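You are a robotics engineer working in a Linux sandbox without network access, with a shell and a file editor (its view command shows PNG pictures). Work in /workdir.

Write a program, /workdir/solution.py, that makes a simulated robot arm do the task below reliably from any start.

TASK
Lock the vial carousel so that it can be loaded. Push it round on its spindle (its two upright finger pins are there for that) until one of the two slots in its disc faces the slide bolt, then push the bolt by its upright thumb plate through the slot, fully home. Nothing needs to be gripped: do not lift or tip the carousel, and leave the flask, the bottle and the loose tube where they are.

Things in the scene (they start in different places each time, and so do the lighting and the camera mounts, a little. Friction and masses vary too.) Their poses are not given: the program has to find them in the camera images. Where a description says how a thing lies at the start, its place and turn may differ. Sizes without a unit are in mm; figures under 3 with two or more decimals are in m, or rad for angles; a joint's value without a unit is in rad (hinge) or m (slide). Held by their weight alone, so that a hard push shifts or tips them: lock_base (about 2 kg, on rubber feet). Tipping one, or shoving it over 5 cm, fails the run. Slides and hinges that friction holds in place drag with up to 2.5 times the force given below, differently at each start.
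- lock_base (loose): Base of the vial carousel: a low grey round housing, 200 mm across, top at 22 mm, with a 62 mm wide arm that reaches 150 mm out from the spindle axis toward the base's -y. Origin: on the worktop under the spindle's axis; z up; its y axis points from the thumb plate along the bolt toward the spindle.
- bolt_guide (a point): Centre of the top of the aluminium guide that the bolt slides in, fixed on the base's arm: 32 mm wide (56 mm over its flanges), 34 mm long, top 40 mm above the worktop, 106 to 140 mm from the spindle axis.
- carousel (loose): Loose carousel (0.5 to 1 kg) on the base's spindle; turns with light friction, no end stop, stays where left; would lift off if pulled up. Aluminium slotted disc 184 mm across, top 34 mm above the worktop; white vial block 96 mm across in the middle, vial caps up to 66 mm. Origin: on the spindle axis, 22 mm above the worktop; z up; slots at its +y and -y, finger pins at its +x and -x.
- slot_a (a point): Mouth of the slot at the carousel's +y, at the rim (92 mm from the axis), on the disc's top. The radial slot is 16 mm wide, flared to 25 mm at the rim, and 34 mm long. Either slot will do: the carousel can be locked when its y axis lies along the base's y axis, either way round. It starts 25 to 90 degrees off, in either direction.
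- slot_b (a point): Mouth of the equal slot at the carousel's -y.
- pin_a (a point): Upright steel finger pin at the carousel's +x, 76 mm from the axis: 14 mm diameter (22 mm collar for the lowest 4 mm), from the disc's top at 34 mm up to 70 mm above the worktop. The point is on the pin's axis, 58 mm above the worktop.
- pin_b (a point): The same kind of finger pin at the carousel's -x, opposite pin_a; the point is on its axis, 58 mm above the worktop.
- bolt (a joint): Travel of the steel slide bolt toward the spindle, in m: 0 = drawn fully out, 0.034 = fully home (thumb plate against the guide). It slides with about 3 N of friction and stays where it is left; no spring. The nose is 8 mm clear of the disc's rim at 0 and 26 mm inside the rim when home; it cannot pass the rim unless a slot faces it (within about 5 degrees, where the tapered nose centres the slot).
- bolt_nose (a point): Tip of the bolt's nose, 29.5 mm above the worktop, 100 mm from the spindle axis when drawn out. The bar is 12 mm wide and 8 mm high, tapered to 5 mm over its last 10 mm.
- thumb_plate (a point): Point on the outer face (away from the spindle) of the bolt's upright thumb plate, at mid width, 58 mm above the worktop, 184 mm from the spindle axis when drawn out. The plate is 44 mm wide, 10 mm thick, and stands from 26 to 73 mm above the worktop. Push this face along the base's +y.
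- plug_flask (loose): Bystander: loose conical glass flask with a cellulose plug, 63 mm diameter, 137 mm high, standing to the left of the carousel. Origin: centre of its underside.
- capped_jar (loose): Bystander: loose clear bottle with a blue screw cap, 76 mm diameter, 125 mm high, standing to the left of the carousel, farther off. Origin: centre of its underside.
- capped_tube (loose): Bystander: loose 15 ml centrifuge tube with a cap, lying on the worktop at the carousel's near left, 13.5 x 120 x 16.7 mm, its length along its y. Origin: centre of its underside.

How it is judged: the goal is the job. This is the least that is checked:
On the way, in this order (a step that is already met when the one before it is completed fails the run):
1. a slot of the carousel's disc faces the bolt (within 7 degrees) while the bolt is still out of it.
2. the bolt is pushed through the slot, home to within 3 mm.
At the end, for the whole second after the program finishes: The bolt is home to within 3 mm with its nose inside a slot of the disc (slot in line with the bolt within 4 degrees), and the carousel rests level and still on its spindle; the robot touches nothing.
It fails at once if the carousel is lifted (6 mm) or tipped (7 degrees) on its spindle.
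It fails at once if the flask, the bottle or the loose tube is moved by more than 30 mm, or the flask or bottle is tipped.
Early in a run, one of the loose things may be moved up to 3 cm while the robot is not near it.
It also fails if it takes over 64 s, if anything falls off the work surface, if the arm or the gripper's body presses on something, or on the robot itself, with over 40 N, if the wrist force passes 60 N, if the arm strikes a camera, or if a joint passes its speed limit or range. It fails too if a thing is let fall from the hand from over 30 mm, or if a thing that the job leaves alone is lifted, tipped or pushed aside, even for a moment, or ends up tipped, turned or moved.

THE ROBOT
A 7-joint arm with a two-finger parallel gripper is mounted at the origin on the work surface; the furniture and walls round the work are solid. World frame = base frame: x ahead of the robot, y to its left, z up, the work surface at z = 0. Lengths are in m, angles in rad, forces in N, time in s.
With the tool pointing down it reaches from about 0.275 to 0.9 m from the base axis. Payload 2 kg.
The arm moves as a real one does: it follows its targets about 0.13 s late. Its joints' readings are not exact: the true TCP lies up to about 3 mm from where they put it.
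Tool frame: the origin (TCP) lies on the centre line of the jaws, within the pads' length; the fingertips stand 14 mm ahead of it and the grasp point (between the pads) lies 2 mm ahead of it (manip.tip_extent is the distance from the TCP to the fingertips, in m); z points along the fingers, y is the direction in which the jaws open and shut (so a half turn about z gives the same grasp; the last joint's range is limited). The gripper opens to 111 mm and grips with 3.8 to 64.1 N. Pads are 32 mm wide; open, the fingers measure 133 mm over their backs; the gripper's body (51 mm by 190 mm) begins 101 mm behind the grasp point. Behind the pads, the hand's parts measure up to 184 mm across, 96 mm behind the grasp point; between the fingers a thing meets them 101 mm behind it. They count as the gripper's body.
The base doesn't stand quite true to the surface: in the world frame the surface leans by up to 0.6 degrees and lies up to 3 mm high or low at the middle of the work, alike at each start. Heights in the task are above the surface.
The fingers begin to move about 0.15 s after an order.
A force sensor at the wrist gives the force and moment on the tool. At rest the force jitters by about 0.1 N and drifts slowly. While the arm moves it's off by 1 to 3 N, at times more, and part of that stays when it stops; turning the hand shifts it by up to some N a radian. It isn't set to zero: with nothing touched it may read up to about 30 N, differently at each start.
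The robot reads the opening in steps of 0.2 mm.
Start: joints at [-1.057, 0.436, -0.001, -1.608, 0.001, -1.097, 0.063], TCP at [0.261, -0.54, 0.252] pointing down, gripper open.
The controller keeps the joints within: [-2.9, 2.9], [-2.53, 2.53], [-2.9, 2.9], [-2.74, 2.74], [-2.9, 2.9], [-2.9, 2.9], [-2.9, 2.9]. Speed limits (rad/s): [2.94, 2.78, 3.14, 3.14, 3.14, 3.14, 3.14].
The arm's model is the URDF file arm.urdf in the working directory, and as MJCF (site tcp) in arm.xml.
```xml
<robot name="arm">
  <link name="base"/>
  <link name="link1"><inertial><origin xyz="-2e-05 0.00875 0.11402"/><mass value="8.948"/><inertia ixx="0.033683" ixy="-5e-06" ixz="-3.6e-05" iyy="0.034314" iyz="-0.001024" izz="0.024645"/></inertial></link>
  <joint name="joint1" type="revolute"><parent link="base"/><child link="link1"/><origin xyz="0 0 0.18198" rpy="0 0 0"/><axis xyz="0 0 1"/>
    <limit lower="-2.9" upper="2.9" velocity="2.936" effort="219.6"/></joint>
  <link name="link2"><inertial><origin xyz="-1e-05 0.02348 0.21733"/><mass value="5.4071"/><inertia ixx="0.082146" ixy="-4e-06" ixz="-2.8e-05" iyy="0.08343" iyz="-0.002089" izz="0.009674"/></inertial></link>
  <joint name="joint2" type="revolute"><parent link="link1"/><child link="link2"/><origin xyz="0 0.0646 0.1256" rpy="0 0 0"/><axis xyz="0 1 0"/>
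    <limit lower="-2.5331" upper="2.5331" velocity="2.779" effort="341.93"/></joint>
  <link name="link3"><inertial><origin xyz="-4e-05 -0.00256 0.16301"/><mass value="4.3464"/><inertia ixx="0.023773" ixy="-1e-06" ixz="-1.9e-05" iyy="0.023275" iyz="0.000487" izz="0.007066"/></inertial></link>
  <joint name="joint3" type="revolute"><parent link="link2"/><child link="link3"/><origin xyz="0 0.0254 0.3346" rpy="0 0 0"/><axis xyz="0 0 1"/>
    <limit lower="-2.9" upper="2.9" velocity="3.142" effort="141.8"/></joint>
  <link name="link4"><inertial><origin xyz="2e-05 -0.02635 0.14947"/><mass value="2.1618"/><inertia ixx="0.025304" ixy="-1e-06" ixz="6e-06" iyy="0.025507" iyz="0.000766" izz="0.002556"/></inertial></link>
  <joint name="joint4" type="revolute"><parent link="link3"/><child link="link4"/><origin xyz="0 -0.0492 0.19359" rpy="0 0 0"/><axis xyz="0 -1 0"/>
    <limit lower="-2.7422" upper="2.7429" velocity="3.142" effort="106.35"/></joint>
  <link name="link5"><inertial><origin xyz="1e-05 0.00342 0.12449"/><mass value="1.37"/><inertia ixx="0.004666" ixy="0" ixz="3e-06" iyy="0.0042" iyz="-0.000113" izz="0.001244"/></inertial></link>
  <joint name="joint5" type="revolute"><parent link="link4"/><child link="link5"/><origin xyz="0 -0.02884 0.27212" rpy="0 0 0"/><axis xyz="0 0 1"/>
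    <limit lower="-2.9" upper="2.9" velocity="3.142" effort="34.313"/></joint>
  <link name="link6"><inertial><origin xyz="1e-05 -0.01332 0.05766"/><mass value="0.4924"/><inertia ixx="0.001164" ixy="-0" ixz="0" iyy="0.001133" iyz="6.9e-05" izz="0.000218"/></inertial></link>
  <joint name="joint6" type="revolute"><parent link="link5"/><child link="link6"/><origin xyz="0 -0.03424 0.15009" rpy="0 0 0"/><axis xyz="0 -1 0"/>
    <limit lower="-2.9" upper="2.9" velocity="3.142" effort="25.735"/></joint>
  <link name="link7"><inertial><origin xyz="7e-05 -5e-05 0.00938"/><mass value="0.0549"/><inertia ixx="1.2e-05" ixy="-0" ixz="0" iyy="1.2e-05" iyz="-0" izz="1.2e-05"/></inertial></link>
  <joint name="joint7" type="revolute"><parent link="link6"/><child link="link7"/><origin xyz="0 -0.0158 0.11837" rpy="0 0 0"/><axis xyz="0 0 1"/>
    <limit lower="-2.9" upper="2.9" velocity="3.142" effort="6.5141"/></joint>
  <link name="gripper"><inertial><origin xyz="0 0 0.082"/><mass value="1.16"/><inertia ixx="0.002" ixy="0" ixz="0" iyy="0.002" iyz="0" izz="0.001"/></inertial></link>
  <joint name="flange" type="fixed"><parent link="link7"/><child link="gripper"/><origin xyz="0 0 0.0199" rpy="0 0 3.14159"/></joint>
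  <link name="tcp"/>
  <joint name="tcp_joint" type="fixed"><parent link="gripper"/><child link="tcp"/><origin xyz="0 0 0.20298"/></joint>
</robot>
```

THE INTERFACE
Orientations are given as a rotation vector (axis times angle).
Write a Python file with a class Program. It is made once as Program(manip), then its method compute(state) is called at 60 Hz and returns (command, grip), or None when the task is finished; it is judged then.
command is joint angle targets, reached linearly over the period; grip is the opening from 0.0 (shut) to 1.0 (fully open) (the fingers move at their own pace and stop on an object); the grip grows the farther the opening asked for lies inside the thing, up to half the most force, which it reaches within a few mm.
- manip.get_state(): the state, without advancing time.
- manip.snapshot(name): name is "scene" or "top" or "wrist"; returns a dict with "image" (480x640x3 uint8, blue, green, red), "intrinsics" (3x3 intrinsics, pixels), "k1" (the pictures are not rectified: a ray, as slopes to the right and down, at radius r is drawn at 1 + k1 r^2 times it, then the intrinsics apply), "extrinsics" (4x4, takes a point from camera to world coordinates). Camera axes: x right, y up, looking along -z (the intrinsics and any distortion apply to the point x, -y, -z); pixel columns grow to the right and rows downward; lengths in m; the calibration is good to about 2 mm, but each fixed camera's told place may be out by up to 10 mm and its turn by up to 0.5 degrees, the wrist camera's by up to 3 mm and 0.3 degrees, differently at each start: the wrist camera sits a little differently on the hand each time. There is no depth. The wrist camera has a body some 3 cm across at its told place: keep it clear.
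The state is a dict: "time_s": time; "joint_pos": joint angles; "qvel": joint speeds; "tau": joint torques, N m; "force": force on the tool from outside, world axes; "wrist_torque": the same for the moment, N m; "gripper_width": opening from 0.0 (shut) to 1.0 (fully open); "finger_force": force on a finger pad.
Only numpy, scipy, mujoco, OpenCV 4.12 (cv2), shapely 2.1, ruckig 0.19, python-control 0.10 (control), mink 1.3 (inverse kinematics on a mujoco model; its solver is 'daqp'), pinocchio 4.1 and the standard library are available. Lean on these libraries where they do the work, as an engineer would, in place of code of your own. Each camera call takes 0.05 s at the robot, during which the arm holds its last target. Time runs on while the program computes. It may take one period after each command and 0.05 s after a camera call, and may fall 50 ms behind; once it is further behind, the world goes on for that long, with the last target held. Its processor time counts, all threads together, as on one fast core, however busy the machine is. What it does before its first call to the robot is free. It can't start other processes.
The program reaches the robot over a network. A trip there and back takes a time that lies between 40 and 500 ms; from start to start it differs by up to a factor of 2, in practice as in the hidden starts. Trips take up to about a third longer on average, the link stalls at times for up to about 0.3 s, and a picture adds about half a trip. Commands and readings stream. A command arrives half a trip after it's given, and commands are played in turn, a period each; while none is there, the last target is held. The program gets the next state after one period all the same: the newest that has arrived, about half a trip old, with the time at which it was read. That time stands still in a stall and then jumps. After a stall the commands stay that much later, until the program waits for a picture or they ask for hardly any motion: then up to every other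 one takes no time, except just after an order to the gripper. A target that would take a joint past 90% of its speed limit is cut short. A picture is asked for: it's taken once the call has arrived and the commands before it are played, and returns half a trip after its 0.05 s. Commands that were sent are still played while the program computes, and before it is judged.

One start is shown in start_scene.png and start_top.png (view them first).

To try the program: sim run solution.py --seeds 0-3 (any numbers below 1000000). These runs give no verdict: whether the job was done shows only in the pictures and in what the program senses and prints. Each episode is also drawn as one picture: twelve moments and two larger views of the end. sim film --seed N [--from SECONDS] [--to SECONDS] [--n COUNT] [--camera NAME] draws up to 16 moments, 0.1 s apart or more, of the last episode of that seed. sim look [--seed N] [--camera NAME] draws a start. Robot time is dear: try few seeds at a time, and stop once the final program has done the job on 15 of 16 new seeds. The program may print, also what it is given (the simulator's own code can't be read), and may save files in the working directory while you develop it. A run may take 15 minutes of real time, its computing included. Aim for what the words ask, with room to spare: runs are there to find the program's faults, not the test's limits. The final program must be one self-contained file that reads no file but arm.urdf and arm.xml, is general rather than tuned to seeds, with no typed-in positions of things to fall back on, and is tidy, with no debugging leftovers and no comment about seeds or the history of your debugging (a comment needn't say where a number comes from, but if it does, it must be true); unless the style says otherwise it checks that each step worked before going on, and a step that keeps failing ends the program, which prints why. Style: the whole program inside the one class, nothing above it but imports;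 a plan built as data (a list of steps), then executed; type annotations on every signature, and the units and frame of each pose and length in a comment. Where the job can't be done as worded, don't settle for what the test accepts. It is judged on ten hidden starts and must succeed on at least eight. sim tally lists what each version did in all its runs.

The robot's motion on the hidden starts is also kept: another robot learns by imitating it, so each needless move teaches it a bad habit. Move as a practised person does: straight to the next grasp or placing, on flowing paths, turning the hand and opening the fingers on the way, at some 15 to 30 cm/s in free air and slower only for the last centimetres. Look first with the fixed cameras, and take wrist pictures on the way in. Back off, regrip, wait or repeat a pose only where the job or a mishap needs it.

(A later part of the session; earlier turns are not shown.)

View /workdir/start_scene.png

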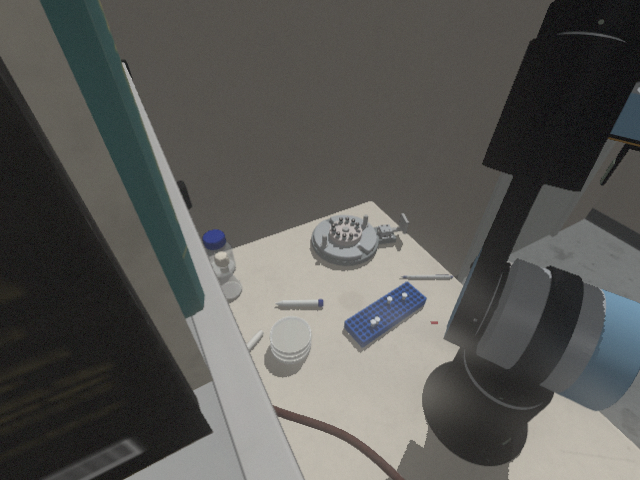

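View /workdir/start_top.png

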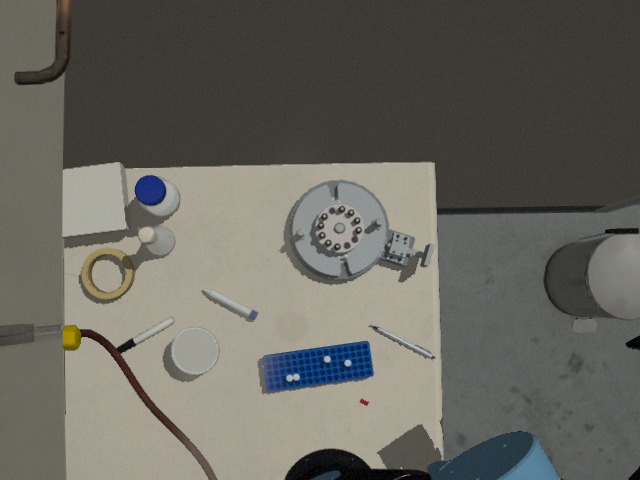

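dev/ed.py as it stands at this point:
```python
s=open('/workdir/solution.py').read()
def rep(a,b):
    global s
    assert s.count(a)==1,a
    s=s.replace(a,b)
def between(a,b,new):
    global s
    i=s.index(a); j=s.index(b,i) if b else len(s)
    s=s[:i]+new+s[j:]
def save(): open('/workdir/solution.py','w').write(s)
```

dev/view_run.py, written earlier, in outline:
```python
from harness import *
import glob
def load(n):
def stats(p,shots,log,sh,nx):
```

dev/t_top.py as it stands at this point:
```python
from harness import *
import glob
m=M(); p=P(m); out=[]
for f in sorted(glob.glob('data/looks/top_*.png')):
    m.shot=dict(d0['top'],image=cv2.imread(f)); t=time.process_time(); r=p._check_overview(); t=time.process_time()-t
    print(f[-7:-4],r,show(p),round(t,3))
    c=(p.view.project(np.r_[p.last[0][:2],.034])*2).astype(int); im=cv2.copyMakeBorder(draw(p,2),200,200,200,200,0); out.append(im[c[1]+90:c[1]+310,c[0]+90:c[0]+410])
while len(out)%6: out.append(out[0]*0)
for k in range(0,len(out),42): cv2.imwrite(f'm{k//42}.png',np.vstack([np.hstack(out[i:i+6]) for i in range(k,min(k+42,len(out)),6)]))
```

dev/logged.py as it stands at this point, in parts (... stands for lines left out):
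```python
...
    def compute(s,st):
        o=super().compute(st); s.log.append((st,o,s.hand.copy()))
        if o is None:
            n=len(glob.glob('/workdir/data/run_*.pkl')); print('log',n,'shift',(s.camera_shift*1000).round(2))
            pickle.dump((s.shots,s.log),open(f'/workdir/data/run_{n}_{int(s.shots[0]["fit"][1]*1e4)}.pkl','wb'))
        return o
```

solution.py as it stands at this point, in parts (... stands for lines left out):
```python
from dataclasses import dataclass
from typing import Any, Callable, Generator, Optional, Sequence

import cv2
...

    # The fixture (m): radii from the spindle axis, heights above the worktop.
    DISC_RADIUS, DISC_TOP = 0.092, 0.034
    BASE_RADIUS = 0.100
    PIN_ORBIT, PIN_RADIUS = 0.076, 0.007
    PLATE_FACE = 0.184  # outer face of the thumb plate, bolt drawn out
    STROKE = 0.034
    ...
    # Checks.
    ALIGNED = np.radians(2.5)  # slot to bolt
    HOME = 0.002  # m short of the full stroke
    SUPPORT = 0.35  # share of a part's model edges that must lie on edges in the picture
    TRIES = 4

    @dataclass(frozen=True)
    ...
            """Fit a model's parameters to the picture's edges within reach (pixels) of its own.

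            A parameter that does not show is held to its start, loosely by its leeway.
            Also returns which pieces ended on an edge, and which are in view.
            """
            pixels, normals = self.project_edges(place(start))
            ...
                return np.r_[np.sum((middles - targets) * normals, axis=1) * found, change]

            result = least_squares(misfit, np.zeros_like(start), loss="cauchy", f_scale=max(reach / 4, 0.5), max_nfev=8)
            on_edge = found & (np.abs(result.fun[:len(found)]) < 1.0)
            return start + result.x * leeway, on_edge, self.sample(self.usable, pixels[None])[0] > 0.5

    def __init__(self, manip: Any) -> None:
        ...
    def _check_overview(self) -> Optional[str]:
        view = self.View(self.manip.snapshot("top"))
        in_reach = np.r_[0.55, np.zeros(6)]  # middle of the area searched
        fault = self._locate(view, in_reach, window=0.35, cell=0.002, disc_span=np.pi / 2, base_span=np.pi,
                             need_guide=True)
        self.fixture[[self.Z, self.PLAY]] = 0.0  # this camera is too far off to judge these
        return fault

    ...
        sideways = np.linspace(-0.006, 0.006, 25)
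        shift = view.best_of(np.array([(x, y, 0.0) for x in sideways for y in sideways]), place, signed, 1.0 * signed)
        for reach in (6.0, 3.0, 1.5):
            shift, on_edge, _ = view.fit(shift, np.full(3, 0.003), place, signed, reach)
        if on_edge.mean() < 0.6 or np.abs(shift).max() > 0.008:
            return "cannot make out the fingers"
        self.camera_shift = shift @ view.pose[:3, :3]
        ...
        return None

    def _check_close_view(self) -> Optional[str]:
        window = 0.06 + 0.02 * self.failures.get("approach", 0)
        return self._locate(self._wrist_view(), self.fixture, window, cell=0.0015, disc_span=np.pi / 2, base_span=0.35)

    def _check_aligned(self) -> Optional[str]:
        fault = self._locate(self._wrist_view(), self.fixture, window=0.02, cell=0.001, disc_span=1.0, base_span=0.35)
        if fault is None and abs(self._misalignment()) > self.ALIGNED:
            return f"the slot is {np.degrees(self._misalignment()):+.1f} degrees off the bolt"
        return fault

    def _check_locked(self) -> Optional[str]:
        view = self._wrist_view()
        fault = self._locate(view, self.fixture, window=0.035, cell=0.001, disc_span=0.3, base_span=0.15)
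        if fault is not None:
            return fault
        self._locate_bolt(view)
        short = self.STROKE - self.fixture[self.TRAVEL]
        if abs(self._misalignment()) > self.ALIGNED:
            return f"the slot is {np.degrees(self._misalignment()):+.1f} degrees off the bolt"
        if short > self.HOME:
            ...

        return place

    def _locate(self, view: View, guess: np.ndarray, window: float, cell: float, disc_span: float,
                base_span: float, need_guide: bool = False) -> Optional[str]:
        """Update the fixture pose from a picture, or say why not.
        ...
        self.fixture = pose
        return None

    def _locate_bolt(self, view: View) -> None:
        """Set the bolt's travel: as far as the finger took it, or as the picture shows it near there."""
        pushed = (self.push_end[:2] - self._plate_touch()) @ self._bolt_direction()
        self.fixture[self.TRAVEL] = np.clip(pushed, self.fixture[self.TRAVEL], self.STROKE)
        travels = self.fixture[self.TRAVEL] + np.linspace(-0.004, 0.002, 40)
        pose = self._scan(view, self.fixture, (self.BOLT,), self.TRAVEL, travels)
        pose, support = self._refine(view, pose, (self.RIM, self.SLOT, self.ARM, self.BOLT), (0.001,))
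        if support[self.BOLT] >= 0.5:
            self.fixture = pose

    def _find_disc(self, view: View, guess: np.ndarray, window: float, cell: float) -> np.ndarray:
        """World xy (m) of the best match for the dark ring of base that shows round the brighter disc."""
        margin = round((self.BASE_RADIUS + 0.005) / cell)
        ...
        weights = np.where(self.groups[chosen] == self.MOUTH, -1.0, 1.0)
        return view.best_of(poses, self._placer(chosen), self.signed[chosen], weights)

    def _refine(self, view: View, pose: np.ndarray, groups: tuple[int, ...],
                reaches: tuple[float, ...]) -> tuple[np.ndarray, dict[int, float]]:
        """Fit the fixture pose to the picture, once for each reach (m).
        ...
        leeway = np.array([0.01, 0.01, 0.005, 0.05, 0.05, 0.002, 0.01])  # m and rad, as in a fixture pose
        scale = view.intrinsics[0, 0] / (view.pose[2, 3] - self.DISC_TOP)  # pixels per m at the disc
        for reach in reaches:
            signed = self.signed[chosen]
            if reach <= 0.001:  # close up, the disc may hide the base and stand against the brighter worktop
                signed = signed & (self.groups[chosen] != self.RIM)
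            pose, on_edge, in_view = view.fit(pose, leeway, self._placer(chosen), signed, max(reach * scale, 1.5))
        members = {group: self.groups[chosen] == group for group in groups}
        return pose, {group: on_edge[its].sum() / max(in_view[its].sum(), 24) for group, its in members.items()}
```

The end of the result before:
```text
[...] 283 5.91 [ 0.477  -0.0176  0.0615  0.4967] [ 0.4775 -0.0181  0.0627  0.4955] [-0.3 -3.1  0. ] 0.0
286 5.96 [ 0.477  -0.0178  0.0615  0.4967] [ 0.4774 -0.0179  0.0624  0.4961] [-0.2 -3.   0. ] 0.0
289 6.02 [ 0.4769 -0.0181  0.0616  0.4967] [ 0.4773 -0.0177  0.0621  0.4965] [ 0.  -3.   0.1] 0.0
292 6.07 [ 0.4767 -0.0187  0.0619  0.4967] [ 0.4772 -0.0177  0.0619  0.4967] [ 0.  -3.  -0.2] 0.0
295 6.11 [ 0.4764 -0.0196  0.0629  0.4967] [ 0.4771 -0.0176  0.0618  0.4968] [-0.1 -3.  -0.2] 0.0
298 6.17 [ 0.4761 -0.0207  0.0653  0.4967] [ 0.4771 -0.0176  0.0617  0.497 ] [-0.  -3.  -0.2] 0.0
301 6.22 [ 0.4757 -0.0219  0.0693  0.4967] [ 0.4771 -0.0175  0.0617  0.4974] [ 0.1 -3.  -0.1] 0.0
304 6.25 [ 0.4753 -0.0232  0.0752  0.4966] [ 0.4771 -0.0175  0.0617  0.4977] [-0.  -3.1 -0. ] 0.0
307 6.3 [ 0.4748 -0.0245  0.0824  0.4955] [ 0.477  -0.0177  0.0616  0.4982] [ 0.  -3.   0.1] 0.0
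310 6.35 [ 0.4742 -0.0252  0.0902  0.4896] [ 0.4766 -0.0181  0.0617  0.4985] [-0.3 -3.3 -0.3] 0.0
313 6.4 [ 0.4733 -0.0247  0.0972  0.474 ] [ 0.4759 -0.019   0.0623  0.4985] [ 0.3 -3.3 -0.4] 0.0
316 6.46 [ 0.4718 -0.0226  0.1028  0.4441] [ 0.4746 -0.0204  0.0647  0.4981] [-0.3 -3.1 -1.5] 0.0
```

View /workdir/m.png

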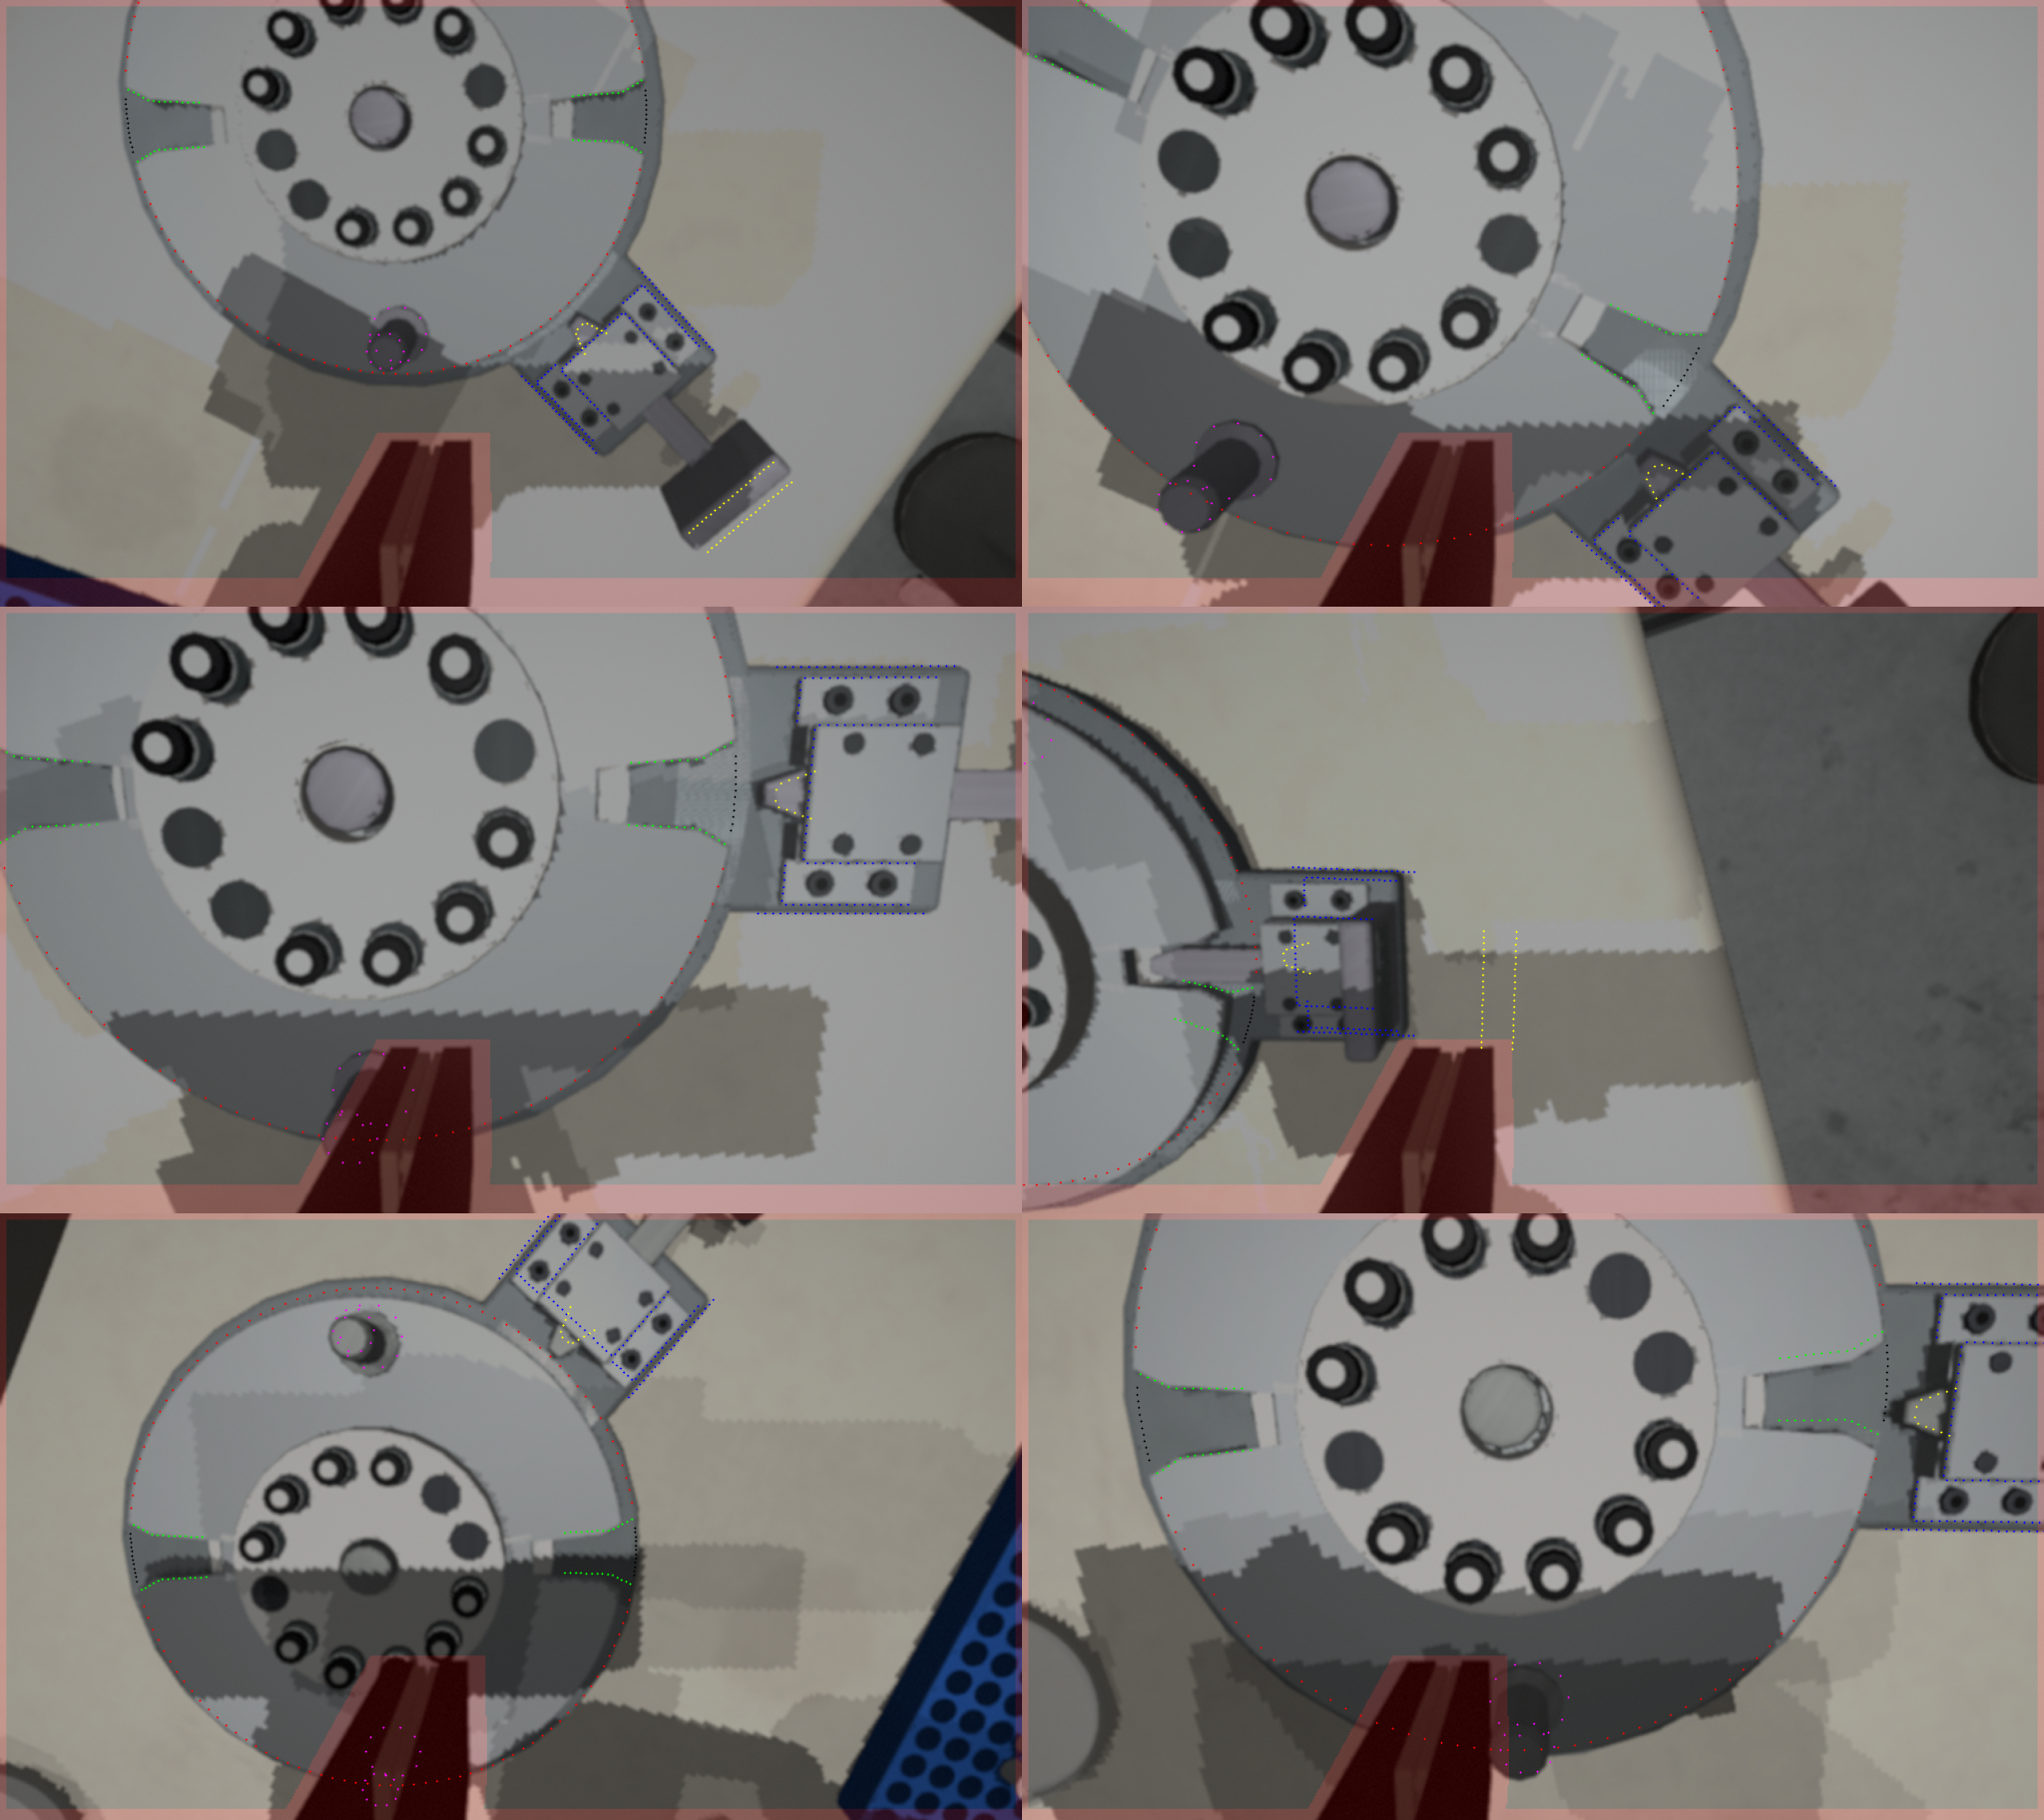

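```bash
cd /workdir; cat > dev/edit4.py <<'E'
from ed import *
between("    def _locate(self","    def _locate_bolt",'''    def _locate(self, view: View, guesses: Iterable[np.ndarray], disc_span: float, base_span: float,
                need_guide: bool = False) -> Optional[str]:
        """Update the fixture pose from a picture, or say why not.

        The guessed poses are fitted in turn until one fits well, their yaws sought within the
        spans (rad). If the guide does not show and is not needed, the base keeps its guessed yaw.
        """
        best_merit, best_pose = 0.0, self.fixture
        for guess in guesses:
            pose, _ = self._refine(view, guess, (self.RIM,), (0.002,))
            pose = self._scan(view, pose, (self.SLOT, self.MOUTH, self.PIN), self.DISC, disc_span)
            pose = self._scan(view, pose, (self.ARM,), self.BASE, base_span)
            pose, support = self._refine(view, pose, (self.RIM, self.SLOT, self.ARM), (0.0025, 0.001))
            if support[self.ARM] < self.SEEN and not need_guide:
                pose[[self.BASE, self.PLAY]] = guess[[self.BASE, self.PLAY]]
                support[self.ARM] = self.SEEN
            merit = np.mean(list(support.values()))
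            if min(support.values()) >= self.SEEN and merit > best_merit:
                best_merit, best_pose = merit, pose
            if best_merit >= self.WELL_SEEN:
                break
        if best_merit < self.FAIRLY_SEEN:
            return "cannot make out the carousel"
        self.fixture = best_pose
        return None

''')
between("    def _find_disc","    def _refine",'''    def _disc_guesses(self, view: View, around: np.ndarray, window: float, cell: float) -> Iterator[np.ndarray]:
        """Copies of a fixture pose, moved to the circles that look most like the disc's rim.

        Their centres are sought within window (m) of it, on a level grid of cell (m).
        """
        margin = round(self.DISC_RADIUS / cell) + 5
        count = round(window / cell) + margin
        offsets = np.stack(np.meshgrid(*[np.arange(-count, count + 1) * cell] * 2), axis=-1)
        grid = np.insert(around[:2] + offsets, 2, around[self.Z] + self.DISC_TOP, axis=-1)
        pixels = view.project(grid)
        field = view.gradient_of(view.sample(view.log, pixels))
        field *= (view.sample(view.usable, pixels) / np.sqrt(np.sum(field**2, axis=-1) + 0.02**2))[..., None]

        near = offsets[count - margin:count + margin + 1, count - margin:count + margin + 1].astype(np.float32)
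        distance = np.linalg.norm(near, axis=-1, keepdims=True) + 1e-9
        radii = self.DISC_RADIUS + 0.8 * cell * np.arange(-3, 4, dtype=np.float32)  # a higher disc looks larger
        rings = [-np.exp(-((distance - radius) / (0.8 * cell)) ** 2) * near / distance for radius in radii]
        match = np.array([cv2.matchTemplate(field, ring, cv2.TM_CCORR) for ring in rings])
        camera = view.pose[:3, 3]
        for _ in range(4):
            size, row, column = np.unravel_index(match.argmax(), match.shape)
            match[:, max(row - 2, 0):row + 3, max(column - 2, 0):column + 3] = -np.inf
            centre = camera + (grid[row + margin, column + margin] - camera) * self.DISC_RADIUS / radii[size]
            yield np.r_[centre - (0, 0, self.DISC_TOP), around[self.BASE:]]

    def _scan(self, view: View, pose: np.ndarray, groups: tuple[int, ...], entry: int, span: float) -> np.ndarray:
        """The fixture pose with one entry moved, by up to span (m or rad), to where the groups fit best."""
        chosen = np.isin(self.groups, groups)
        poses = np.tile(pose, (301, 1))
        poses[:, entry] += np.linspace(-span, span, len(poses))
        weights = np.where(self.groups[chosen] == self.MOUTH, -1.0, 1.0)  # no edge runs across a slot's mouth
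        return view.best_of(poses, self._placer(chosen), self.signed[chosen], weights)

''')
rep('''        travels = self.fixture[self.TRAVEL] + np.linspace(-0.004, 0.002, 40)
        pose = self._scan(view, self.fixture, (self.BOLT,), self.TRAVEL, travels)
''','''        pose = self._scan(view, self.fixture, (self.BOLT,), self.TRAVEL, 0.003)
''')
rep("support[self.BOLT] >= 0.5:","support[self.BOLT] >= self.FAIRLY_SEEN:")
rep("    SUPPORT = 0.35  # share of a part's model edges that must lie on edges in the picture\n","    SEEN, FAIRLY_SEEN, WELL_SEEN = 0.4, 0.6, 0.78  # shares of the model's edges found in a picture\n")
rep("from typing import Any, Callable, Generator, Optional, Sequence","from itertools import chain\nfrom typing import Any, Callable, Generator, Iterable, Iterator, Optional, Sequence")
between("        fault = self._locate(view, in_reach","        self.fixture[[",'''        guesses = self._disc_guesses(view, in_reach, window=0.3, cell=0.002)
        fault = self._locate(view, guesses, disc_span=np.pi / 2, base_span=np.pi, need_guide=True)
''')
between("        window = 0.06 +","        if fault is None and abs",'''        view = self._wrist_view()
        guesses = self._disc_guesses(view, self.fixture, window=0.06, cell=0.0012)
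        return self._locate(view, guesses, disc_span=np.pi / 2, base_span=0.35)

    def _check_aligned(self) -> Optional[str]:
        fault = self._track(self._wrist_view(), disc_span=1.0)
''')
rep("self._locate(view, self.fixture, window=0.035, cell=0.001, disc_span=0.3, base_span=0.15)","self._track(view, disc_span=0.3)")
rep("    def _locate_bolt",'''    def _track(self, view: View, disc_span: float) -> Optional[str]:
        """Locate the fixture where it is expected, or else nearby."""
        guesses = chain([self.fixture], self._disc_guesses(view, self.fixture, window=0.035, cell=0.001))
        return self._locate(view, guesses, disc_span, base_span=0.25)

    def _locate_bolt''')
rep("    BASE_RADIUS = 0.100\n","")
rep("Also returns which pieces ended on an edge, and which are in view.","Also returns how far (pixels) each piece ended from an edge, and which are in view.")
rep('''            on_edge = found & (np.abs(result.fun[:len(found)]) < 1.0)
            return start + result.x * leeway, on_edge, self''','''            misses = np.where(found, np.abs(result.fun[:len(found)]), np.inf)
            return start + result.x * leeway, misses, self''')
rep("shift, on_edge, _ = view.fit","shift, misses, _ = view.fit")
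rep("if on_edge.mean() < 0.6 or","if np.mean(misses < 1.0) < self.FAIRLY_SEEN or")
rep("pose, on_edge, in_view = view.fit(pose, leeway, self._placer(chosen), signed, max(reach * scale, 1.5))\n","pose, misses, in_view = view.fit(pose, leeway, self._placer(chosen), signed, max(reach * scale, 1.5))\n        on_edge = misses < max(0.0006 * scale, 1.0)\n")
rep("on_edge[its].sum() / max(in_view[its].sum(), 24)","on_edge[its & in_view].sum() / max(in_view[its].sum(), 24)")
rep("            signed = self.signed[chosen]\n            if reach <= 0.001:  # close up, the disc may hide the base and stand against the brighter worktop\n                signed = signed & (self.groups[chosen] != self.RIM)\n","            signed = self.signed[chosen]\n            if reach <= 0.001:  # close up, the disc may hide the base and stand against the brighter worktop\n                signed = signed & (self.groups[chosen] != self.RIM)\n")
save()
E
python dev/edit4.py
cat > dev/robust.py <<'E'
from view_run import *
rng=np.random.default_rng(0)
class Q(P):
    def _refine(s,view,pose,groups,reaches):
        r=super()._refine(view,pose,groups,reaches)
        if len(groups)==3: s.tried.append(round(float(np.mean(list(r[1].values()))),2)); s.sups.append({k:round(float(v),2) for k,v in r[1].items()})
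        if len(groups)==4: s.bolt=(round(r[0][-1]*1000,1),round(float(r[1][5]),2))
        return r
def kind(shots,k):
    sh=shots[k]
    if k==2: return 'look'
    return 'final' if np.linalg.norm(sh['hand'][:2]-shots[2]['fit'][:2])>.13 else 'aligned'
def fmt(p,f): return f'{(f[:3]*1000).round(1)} base {np.degrees(f[3]):.2f} mis {np.degrees(p._wrap(f[4]-f[3],np.pi)):.2f} play {f[5]*1000:.1f}'
N=int(sys.argv[1]); runs=[int(a) for a in sys.argv[2:]] or range(len(glob.glob('data/run_*')))
for n in runs:
    shots,log=load(n); m=M(); m.st=log[0][0]; p=Q(m); p.tried=[]; p.sups=[]
    m.shot=shots[0]; r=p._check_overview(); print(n,'top',fmt(p,p.fixture),p.tried,r); m.shot=shots[1]; p.state=shots[1]['st']; p._check_fingers()
    for k in range(2,len(shots)):
        if k>2 and shots[k]['tick']==shots[k-1]['tick']: continue
        m.shot=shots[k]; kd=kind(shots,k); c={'look':p._check_close_view,'aligned':p._check_aligned,'final':p._check_locked}[kd]
        if kd!='look': p.fixture[4]=p.fixture[3]
        if kd=='final':
            a=p._bolt_direction(); hs=[l[2] for l in log[shots[k-1]['tick']:shots[k]['tick']] if l[2][2]<.068 and np.linalg.norm(l[2][:2]-p.fixture[:2])>.13]
            p.push_end=max(hs,key=lambda h:h[:2]@a)
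        prior=p.fixture.copy(); p.tried=[]; p.sups=[]; p.bolt=''; t=time.process_time(); r=c(); t=time.process_time()-t; ref=p.fixture.copy()
        line=f'  {kd} {fmt(p,ref)} {p.tried} {p.sups[int(np.argmax(p.tried))]} {p.bolt} {t:.2f}s {r or ""}'; errs=[]; fails=0
        for i in range(N):
            p.fixture=prior+np.r_[rng.uniform(-1,1,2)*(.03 if kd=='look' else rng.choice([.002,.005,.02])),rng.uniform(-1,1)*.002,rng.uniform(-1,1,2)*.04,0,0]
            r=c()
            if r and 'cannot' in r: fails+=1
            else: d=p.fixture-ref; errs.append([np.abs(d[:2]).max()*1000,abs(d[2])*1000,abs(np.degrees(p._wrap(d[4]-d[3],np.pi)))])
        print(line,'| worst',np.max(errs,0).round(1) if errs else '','fails',fails); p.fixture=ref
        if kd=='aligned' and k+1<len(shots) and kind(shots,k+1)=='final': stats(p,shots,log,shots[k],shots[k+1])
E
OMP_NUM_THREADS=1 python dev/robust.py 8; python dev/t_top.py | cut -c1-150
```

```bash
cd /workdir; cat > dev/pinforce.py <<'E'
from view_run import *
for n in [int(a) for a in sys.argv[1:]]:
    shots,log=load(n); m=M(); p=P(m)
    ks=[k for k in range(3,len(shots)) if np.linalg.norm(shots[k]['hand'][:2]-shots[2]['fit'][:2])<.13 and shots[k]['tick']>shots[k-1]['tick']]
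    for k in ks:
        seg=log[shots[k-1]['tick']:shots[k]['tick']]; F0=seg[5][0]['force']; out=[]
        for st,o,h in seg:
            p.state=st
            if st['finger_force']>.2 and p._sensed_hand()[2]<.07: out.append(f"{st['finger_force']:.1f}/{(st['force']-F0)[2]:.0f}/{(p._sensed_hand()[2]-h[2])*1000:.1f}")
        print(n,k,'tip',round((seg[-1][2][2]-.014-shots[k]['fit'][2])*1000,1),' '.join(out[::4]))
E
python dev/pinforce.py 0 1 2 3 4 5 6 7
```

```text
0 top [519.  123.4   0. ] base 6.63 mis 78.64 play 0.0 [0.92] None
  look [525.8 113.7  -2.8] base 7.58 mis 78.17 play -0.7 [0.93] {0: 0.93, 1: 0.98, 4: 0.89}  0.08s  | worst [0.  0.1 0.1] fails 0
  aligned [526.  115.1  -2.3] base 7.91 mis 1.39 play -2.2 [0.92] {0: 0.96, 1: 0.83, 4: 0.96}  0.05s  | worst [0.1 0.3 0.1] fails 0
    onset -0.7..1.1 slide 2.2 stop 32.8..33.1 end 34.3 peak 6.1 | pin peak 2.5 steady 1.1
  final [525.5 115.5  -2.7] base 7.92 mis 1.49 play -1.5 [0.85] {0: 1.0, 1: 0.86, 4: 0.69} (np.float64(34.2), 0.83) 0.07s  | worst [0.  0.1 0. ] fails 0
1 top [534.6 -43.3   0. ] base -20.42 mis -59.85 play 0.0 [0.92] None
  look [531.6 -41.6  -3.5] base -19.13 mis -60.18 play -0.7 [0.84] {0: 0.99, 1: 0.73, 4: 0.8}  0.09s  | worst [0. 0. 0.] fails 0
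  aligned [531.2 -42.2  -3.2] base -19.28 mis -1.72 play 0.5 [0.92] {0: 0.92, 1: 0.84, 4: 1.0}  0.06s  | worst [0. 0. 0.] fails 0
    onset -0.7..0.4 slide 3.1 stop 32.7..33.0 end 33.0 peak 3.7 | pin peak 2.6 steady 0.9
  final [530.2 -41.2  -5.2] base -19.30 mis -1.37 play 0.8 [0.81] {0: 1.0, 1: 0.79, 4: 0.65} (np.float64(33.6), 0.4) 0.07s  | worst [1.1 2.8 1.4] fails 0
  final [530.7 -40.5  -4. ] base -19.41 mis -1.43 play 0.9 [0.83] {0: 1.0, 1: 0.82, 4: 0.67} (np.float64(33.4), 0.37) 0.07s  | worst [0.6 1.6 1.3] fails 0
  final [531.7 -35.6  -5.4] base -19.35 mis -1.35 play 0.8 [0.43, 0.81] {0: 0.95, 1: 0.82, 4: 0.67} (np.float64(32.2), 0.4) 0.17s  | worst [0.1 0.2 0. ] fails 0
2 top [524.8 -17.1   0. ] base -3.82 mis 46.28 play 0.0 [0.95] None
  look [525.3  -5.8  -5. ] base -2.88 mis 45.78 play -0.8 [0.91] {0: 0.97, 1: 0.93, 4: 0.82}  0.10s  | worst [0.  0.1 0. ] fails 0
  aligned [525.3  -4.9  -4.3] base -2.69 mis 0.32 play -2.2 [0.86] {0: 0.89, 1: 0.72, 4: 0.96}  0.06s  | worst [0.6 0.9 0.3] fails 0
    onset 0.5..1.4 slide 1.8 stop 33.4..33.5 end 33.5 peak 6.1 | pin peak 4.1 steady 1.7
  final [525.1  -5.   -4.6] base -2.69 mis -0.46 play -1.5 [0.77, 0.77, 0.77, 0.77, 0.76] {0: 0.9, 1: 0.86, 4: 0.55} (np.float64(33.6), 0.58) 0.30s  | worst [0.  0.1 0. ] fails 0
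3 top [517.1 139.3   0. ] base -12.43 mis 31.35 play 0.0 [0.96] None
  look [518.2 141.4  -5.3] base -11.60 mis 31.03 play -1.0 [0.96] {0: 0.99, 1: 0.98, 4: 0.9}  0.09s  | worst [0. 0. 0.] fails 0
  aligned [517.6 142.1  -5.2] base -11.38 mis 0.93 play -2.2 [0.84] {0: 0.73, 1: 0.82, 4: 0.98}  0.06s  | worst [0.2 0.4 0. ] fails 0
    onset -1.0..-0.1 slide 3.2 stop 33.8..34.1 end 34.1 peak 5.8 | pin peak 3.9 steady 2.0
  final [518.4 141.4  -3.8] base -11.21 mis -0.46 play -1.5 [0.81] {0: 0.97, 1: 0.89, 4: 0.56} (np.float64(34.2), 0.81) 0.07s  | worst [1.4 4.3 0.1] fails 0
4 top [540.3  95.8   0. ] base -17.86 mis 32.57 play 0.0 [0.94] None
  look [534.3  94.7  -2.3] base -17.24 mis 32.38 play -0.6 [0.89] {0: 0.97, 1: 0.95, 4: 0.76}  0.09s  | worst [0. 0. 0.] fails 0
  aligned [534.1  95.7  -2.1] base -17.18 mis 1.81 play -2.1 [0.94] {0: 0.98, 1: 0.91, 4: 0.93}  0.06s  | worst [0.  0.1 0. ] fails 0
    onset -0.1..0.9 slide 1.8 stop 33.7..34.1 end 34.1 peak 4.3 | pin peak 3.9 steady 2.4
  final [534.2  96.3  -3.4] base -17.21 mis 0.45 play -1.9 [0.8] {0: 1.0, 1: 0.75, 4: 0.65} (np.float64(34.2), 0.77) 0.07s  | worst [0.  0.1 0. ] fails 0
5 top [525.4  34.5   0. ] base -18.93 mis 48.55 play 0.0 [0.93] None
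  look [533.4  34.9  -3.7] base -17.14 mis 47.70 play -1.5 [0.91] {0: 0.95, 1: 0.88, 4: 0.9}  0.09s  | worst [0. 0. 0.] fails 0
  aligned [532.4  35.   -2.3] base -16.64 mis 14.67 play -1.4 [0.93] {0: 0.88, 1: 0.91, 4: 0.99}  0.05s the slot is +14.7 degrees off the bolt | worst [0.1 0.1 0. ] fails 0
  aligned [533.5  35.1  -3.7] base -16.86 mis 0.23 play -2.2 [0.86] {0: 0.75, 1: 0.83, 4: 1.0}  0.05s  | worst [0.3 0.7 0. ] fails 0
    onset 1.2..2.0 slide 2.5 stop 33.3..33.5 end 33.5 peak 6.3 | pin peak 7.3 steady 2.9
  final [532.6  35.5  -4.8] base -17.02 mis -0.18 play -1.0 [0.81] {0: 0.92, 1: 0.86, 4: 0.65} (np.float64(34.0), 0.79) 0.07s  | worst [0.  0.1 0. ] fails 0
  aligned [533.5  35.5  -2.3] base -16.83 mis -0.13 play -2.2 [0.94] {0: 0.89, 1: 0.97, 4: 0.95}  0.05s  | worst [0.  0.1 0. ] fails 0
    onset 27.4..-14.5 slide 0.0 stop NOT FELT end 31.5 peak 0.0 | pin peak 7.3 steady 0.0
  final [532.6  35.4  -4.2] base -17.02 mis -0.16 play -1.1 [0.84] {0: 1.0, 1: 0.86, 4: 0.65} (np.float64(34.1), 0.75) 0.07s  | worst [0.  0.1 0. ] fails 0
6 top [509.2  16.8   0. ] base -9.24 mis 68.04 play 0.0 [0.92] None
  look [509.3  23.5  -4.6] base -8.78 mis 67.80 play -1.1 [0.92] {0: 1.0, 1: 0.89, 4: 0.87}  0.09s  | worst [0. 0. 0.] fails 0
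  aligned [509.9  24.2  -4.5] base -8.59 mis -0.75 play -2.3 [0.94] {0: 0.86, 1: 0.98, 4: 1.0}  0.06s  | worst [0.4 0.9 0. ] fails 0
    onset 0.4..1.3 slide 2.8 stop 33.4..33.8 end 34.7 peak 4.4 | pin peak 2.4 steady 1.0
  final [509.4  25.7  -5.7] base -8.74 mis -0.86 play -1.4 [0.85] {0: 1.0, 1: 0.89, 4: 0.65} (np.float64(34.0), 0.81) 0.07s  | worst [0.  0.1 0. ] fails 0
7 top [515.2 116.    0. ] base -13.58 mis -48.08 play 0.0 [0.95] None
  look [513.3 118.2  -5.1] base -13.09 mis -48.44 play -1.2 [0.84] {0: 0.81, 1: 0.84, 4: 0.86}  0.09s  | worst [0. 0. 0.] fails 0
  aligned [512.4 117.8  -4.2] base -12.47 mis 2.41 play -0.3 [0.94] {0: 0.88, 1: 0.96, 4: 0.97}  0.06s  | worst [0.1 0.  0.1] fails 0
100 None [515.2 -13.3   0. ] base -19.52 disc -56.01 mis -36.49 play 0.0 tr 0.0 {0: 0.99, 1: 1.0, 4: 0.71} 0.139
101 None [557.7 146.3   0. ] base -4.91 disc 68.01 mis 72.92 play 0.0 tr 0.0 {0: 0.99, 1: 1.0, 4: 0.76} 0.133
102 None [550.5 -51.7   0. ] base -9.95 disc 88.38 mis -81.67 play 0.0 tr 0.0 {0: 1.0, 1: 0.98, 4: 0.71} 0.129
103 None [543.2 -38.3   0. ] base 4.22 disc -64.49 mis -68.71 play 0.0 tr 0.0 {0: 0.96, 1: 1.0, 4: 0.78} 0.144
104 None [553.6 -18.5   0. ] base -16.87 disc 62.68 mis 79.55 play 0.0 tr 0.0 {0: 0.98, 1: 0.98, 4: 0.71} 0.13
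105 None [563.5  11.4   0. ] base -4.56 disc -88.95 mis -84.39 play 0.0 tr 0.0 {0: 1.0, 1: 1.0, 4: 0.76} 0.13
106 None [543.3  54.3   0. ] base -8.30 disc 42.24 mis 50.54 play 0.0 tr 0.0 {0: 1.0, 1: 1.0, 4: 0.78} 0.131
107 None [521.5 -51.    0. ] base 1.96 disc -24.43 mis -26.39 play 0.0 tr 0.0 {0: 0.99, 1: 1.0, 4: 0.74} 0.133
108 None [556.7  -3.2   0. ] base -11.93 disc -50.48 mis -38.55 play 0.0 tr 0.0 {0: 1.0, 1: 0.98, 4: 0.84} 0.131
109 None [495.6 151.1   0. ] base -11.85 disc 78.93 mis -89.22 play 0.0 tr 0.0 {0: 1.0, 1: 1.0, 4: 0.9} 0.143
110 None [547.3 139.8   0. ] base -7.36 disc -70.79 mis -63.42 play 0.0 tr 0.0 {0: 1.0, 1: 0.91, 4: 0.77} 0.136
111 None [506.9 -34.5   0. ] base -0.26 disc -29.33 mis -29.07 play 0.0 tr 0.0 {0: 1.0, 1: 0.95, 4: 0.76} 0.138
112 None [496.1  81.5   0. ] base -18.84 disc 40.33 mis 59.17 play 0.0 tr 0.0 {0: 1.0, 1: 1.0, 4: 0.84} 0.142
113 None [528.8  41.4   0. ] base -4.66 disc 43.09 mis 47.75 play 0.0 tr 0.0 {0: 1.0, 1: 1.0, 4: 0.85} 0.139
114 None [544.7 -20.7   0. ] base -0.97 disc -88.96 mis -87.99 play 0.0 tr 0.0 {0: 0.99, 1: 1.0, 4: 0.9} 0.148
115 None [536.7 -32.2   0. ] base 3.24 disc 81.57 mis 78.33 play 0.0 tr 0.0 {0: 0.98, 1: 1.0, 4: 0.83} 0.137
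116 None [547.5 114.4   0. ] base 5.09 disc -78.26 mis -83.35 play 0.0 tr 0.0 {0: 0.98, 1: 1.0, 4: 0.82} 0.141
117 None [515.9  70.    0. ] base -11.03 disc 64.86 mis 75.89 play 0.0 tr 0.0 {0: 0.94, 1: 1.0, 4: 0.82} 0.138
118 None [530.4   3.7   0. ] base -15.25 disc -49.27 mis -34.02 play 0.0 tr 0.0 {0: 0.97, 1: 1.0, 4: 0.84} 0.144
119 None [505.5 112.6   0. ] base -14.84 disc 12.98 mis 27.82 play 0.0 tr 0.0 {0: 1.0, 1: 1.0, 4: 0.86} 0.139
120 None [571.7  84.1   0. ] base -1.67 disc 72.77 mis 74.44 play 0.0 tr 0.0 {0: 1.0, 1: 1.0, 4: 0.76} 0.143
121 None [539.1  -4.7   0. ] base -3.32 disc 72.29 mis 75.61 play 0.0 tr 0.0 {0: 1.0, 1: 0.96, 4: 0.89} 0.139
122 None [562.8 -12.7   0. ] base -13.44 disc 22.21 mis 35.65 play 0.0 tr 0.0 {0: 1.0, 1: 0.98, 4: 0.78} 0.142
123 None [534.4  77.1   0. ] base -15.79 disc 45.21 mis 60.99 play 0.0 tr 0.0 {0: 1.0, 1: 0.98, 4: 0.78} 0.139
124 None [516.3   1.3   0. ] base 1.39 disc -76.57 mis -77.96 play 0.0 tr 0.0 {0: 0.96, 1: 1.0, 4: 0.66} 0.144
125 None [540.5 -16.4   0. ] base -16.41 disc -58.10 mis -41.69 play 0.0 tr 0.0 {0: 0.99, 1: 1.0, 4: 0.8} 0.145
126 None [520.6 102.1   0. ] base 8.55 disc -24.14 mis -32.70 play 0.0 tr 0.0 {0: 1.0, 1: 1.0, 4: 0.81} 0.14
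127 None [533.2  14.5   0. ] base 6.11 disc -43.34 mis -49.45 play 0.0 tr 0.0 {0: 1.0, 1: 1.0, 4: 0.88} 0.134
128 None [523.2  22.2   0. ] base -7.19 disc -52.71 mis -45.52 play 0.0 tr 0.0 {0: 0.95, 1: 0.98, 4: 0.81} 0.127
129 None [507.9 106.1   0. ] base 3.93 disc 75.55 mis 71.62 play 0.0 tr 0.0 {0: 0.98, 1: 1.0, 4: 0.76} 0.143
130 None [573.5 -22.7   0. ] base -7.10 disc 83.95 mis -88.96 play 0.0 tr 0.0 {0: 0.97, 1: 1.0, 4: 0.75} 0.132
131 None [548.8  60.    0. ] base -17.14 disc 83.03 mis -79.83 play 0.0 tr 0.0 {0: 0.97, 1: 1.0, 4: 0.76} 0.141
132 None [508.1 100.2   0. ] base 3.44 disc -29.47 mis -32.92 play 0.0 tr 0.0 {0: 0.98, 1: 1.0, 4: 0.85} 0.172
133 None [553.9  43.7   0. ] base -2.56 disc -44.15 mis -41.60 play 0.0 tr 0.0 {0: 0.98, 1: 1.0, 4: 0.83} 0.145
134 None [504.9 -41.4   0. ] base 2.42 disc -66.71 mis -69.13 play 0.0 tr 0.0 {0: 0.98, 1: 1.0, 4: 0.76} 0.132
135 None [574.7  98.3   0. ] base 7.36 disc -82.44 mis -89.79 play 0.0 tr 0.0 {0: 1.0, 1: 0.98, 4: 0.78} 0.134
136 None [525.7  60.    0. ] base -11.18 disc 41.84 mis 53.02 play 0.0 tr 0.0 {0: 0.99, 1: 1.0, 4: 0.87} 0.137
137 None [533.9 130.7   0. ] base -1.44 disc 68.72 mis 70.15 play 0.0 tr 0.0 {0: 1.0, 1: 1.0, 4: 0.87} 0.136
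138 None [532.8 160.1   0. ] base 5.82 disc 53.59 mis 47.77 play 0.0 tr 0.0 {0: 1.0, 1: 0.98, 4: 0.83} 0.132
139 None [519.9  57.3   0. ] base -19.41 disc 35.50 mis 54.91 play 0.0 tr 0.0 {0: 1.0, 1: 1.0, 4: 0.79} 0.134
```

```text
0 3 tip 49.9 2.1/2/-2.6 2.0/2/-2.6 1.5/-0/-2.1 1.2/-1/-1.9 1.1/-1/-1.7 1.1/-0/-1.7 1.2/-1/-1.7 1.2/-1/-1.7 1.2/-2/-1.7 1.2/-1/-1.7 1.2/-1/-1.6 1.2/-2/-1.6 1.1/-1/-1.6 1.1/-1/-1.6 1.1/-1/-1.6 1.1/-2/-1.5 1.1/-1/-1.5 1.0/-1/-1.5 1.0/-1/-1.5 1.1/-1/-1.5 1.1/-1/-1.6 1.1/-1/-1.6
1 3 tip 49.1 2.6/1/-1.9 1.6/1/-1.9 1.3/-1/-1.3 1.0/-3/-1.1 1.0/-2/-1.0 1.0/-2/-1.0 1.1/-2/-1.0 1.1/-2/-1.0 1.1/-3/-0.9 1.1/-2/-0.9 1.1/-1/-0.9 1.0/-1/-0.9 1.0/-2/-0.8 0.9/-1/-0.8 0.9/-2/-0.8 0.9/-2/-0.9 0.9/-1/-0.9
2 3 tip 48.4 3.2/6/-1.7 4.1/4/-2.2 3.0/2/-1.8 2.2/-1/-1.5 2.1/-1/-1.4 2.1/-0/-1.4 2.1/-1/-1.4 2.1/-0/-1.5 1.9/-0/-1.5 1.7/-1/-1.4
3 3 tip 48.9 2.7/3/-1.4 3.8/5/-1.9 3.6/3/-1.7 3.0/3/-1.5 2.8/2/-1.5 2.2/1/-1.4
4 3 tip 48.8 3.4/-0/-1.4 3.9/3/-1.8 3.8/3/-1.7 3.0/1/-1.5 2.8/0/-1.4 2.5/1/-1.4
5 3 tip 49.8 2.1/-0/2.9 6.2/11/1.8 7.2/12/1.8 7.3/11/1.9 6.3/9/1.9 6.1/10/1.7 6.2/9/1.2 5.2/8/0.7 4.1/8/0.3 2.0/4/-0.0
5 4 tip 50.3 3.9/2/1.7 3.8/4/1.3 3.1/3/1.4
5 8 tip 53.6 
6 3 tip 48.9 2.0/4/-1.9 2.1/3/-2.6 1.8/1/-2.4 1.2/-1/-2.0 1.1/-2/-1.9 1.0/-1/-1.8 1.0/-2/-1.8 1.0/-2/-1.8 1.0/-2/-1.8 1.0/-3/-1.7 1.0/-2/-1.7 1.0/-1/-1.7 1.0/0/-1.7
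7 3 tip 55.6 2.8/4/2.1 3.7/7/-0.0 3.8/6/0.1 2.4/2/0.5 1.9/1/0.5 1.8/2/0.5 1.8/-0/0.5 1.8/0/0.5 1.8/1/0.6 1.6/1/0.6
```

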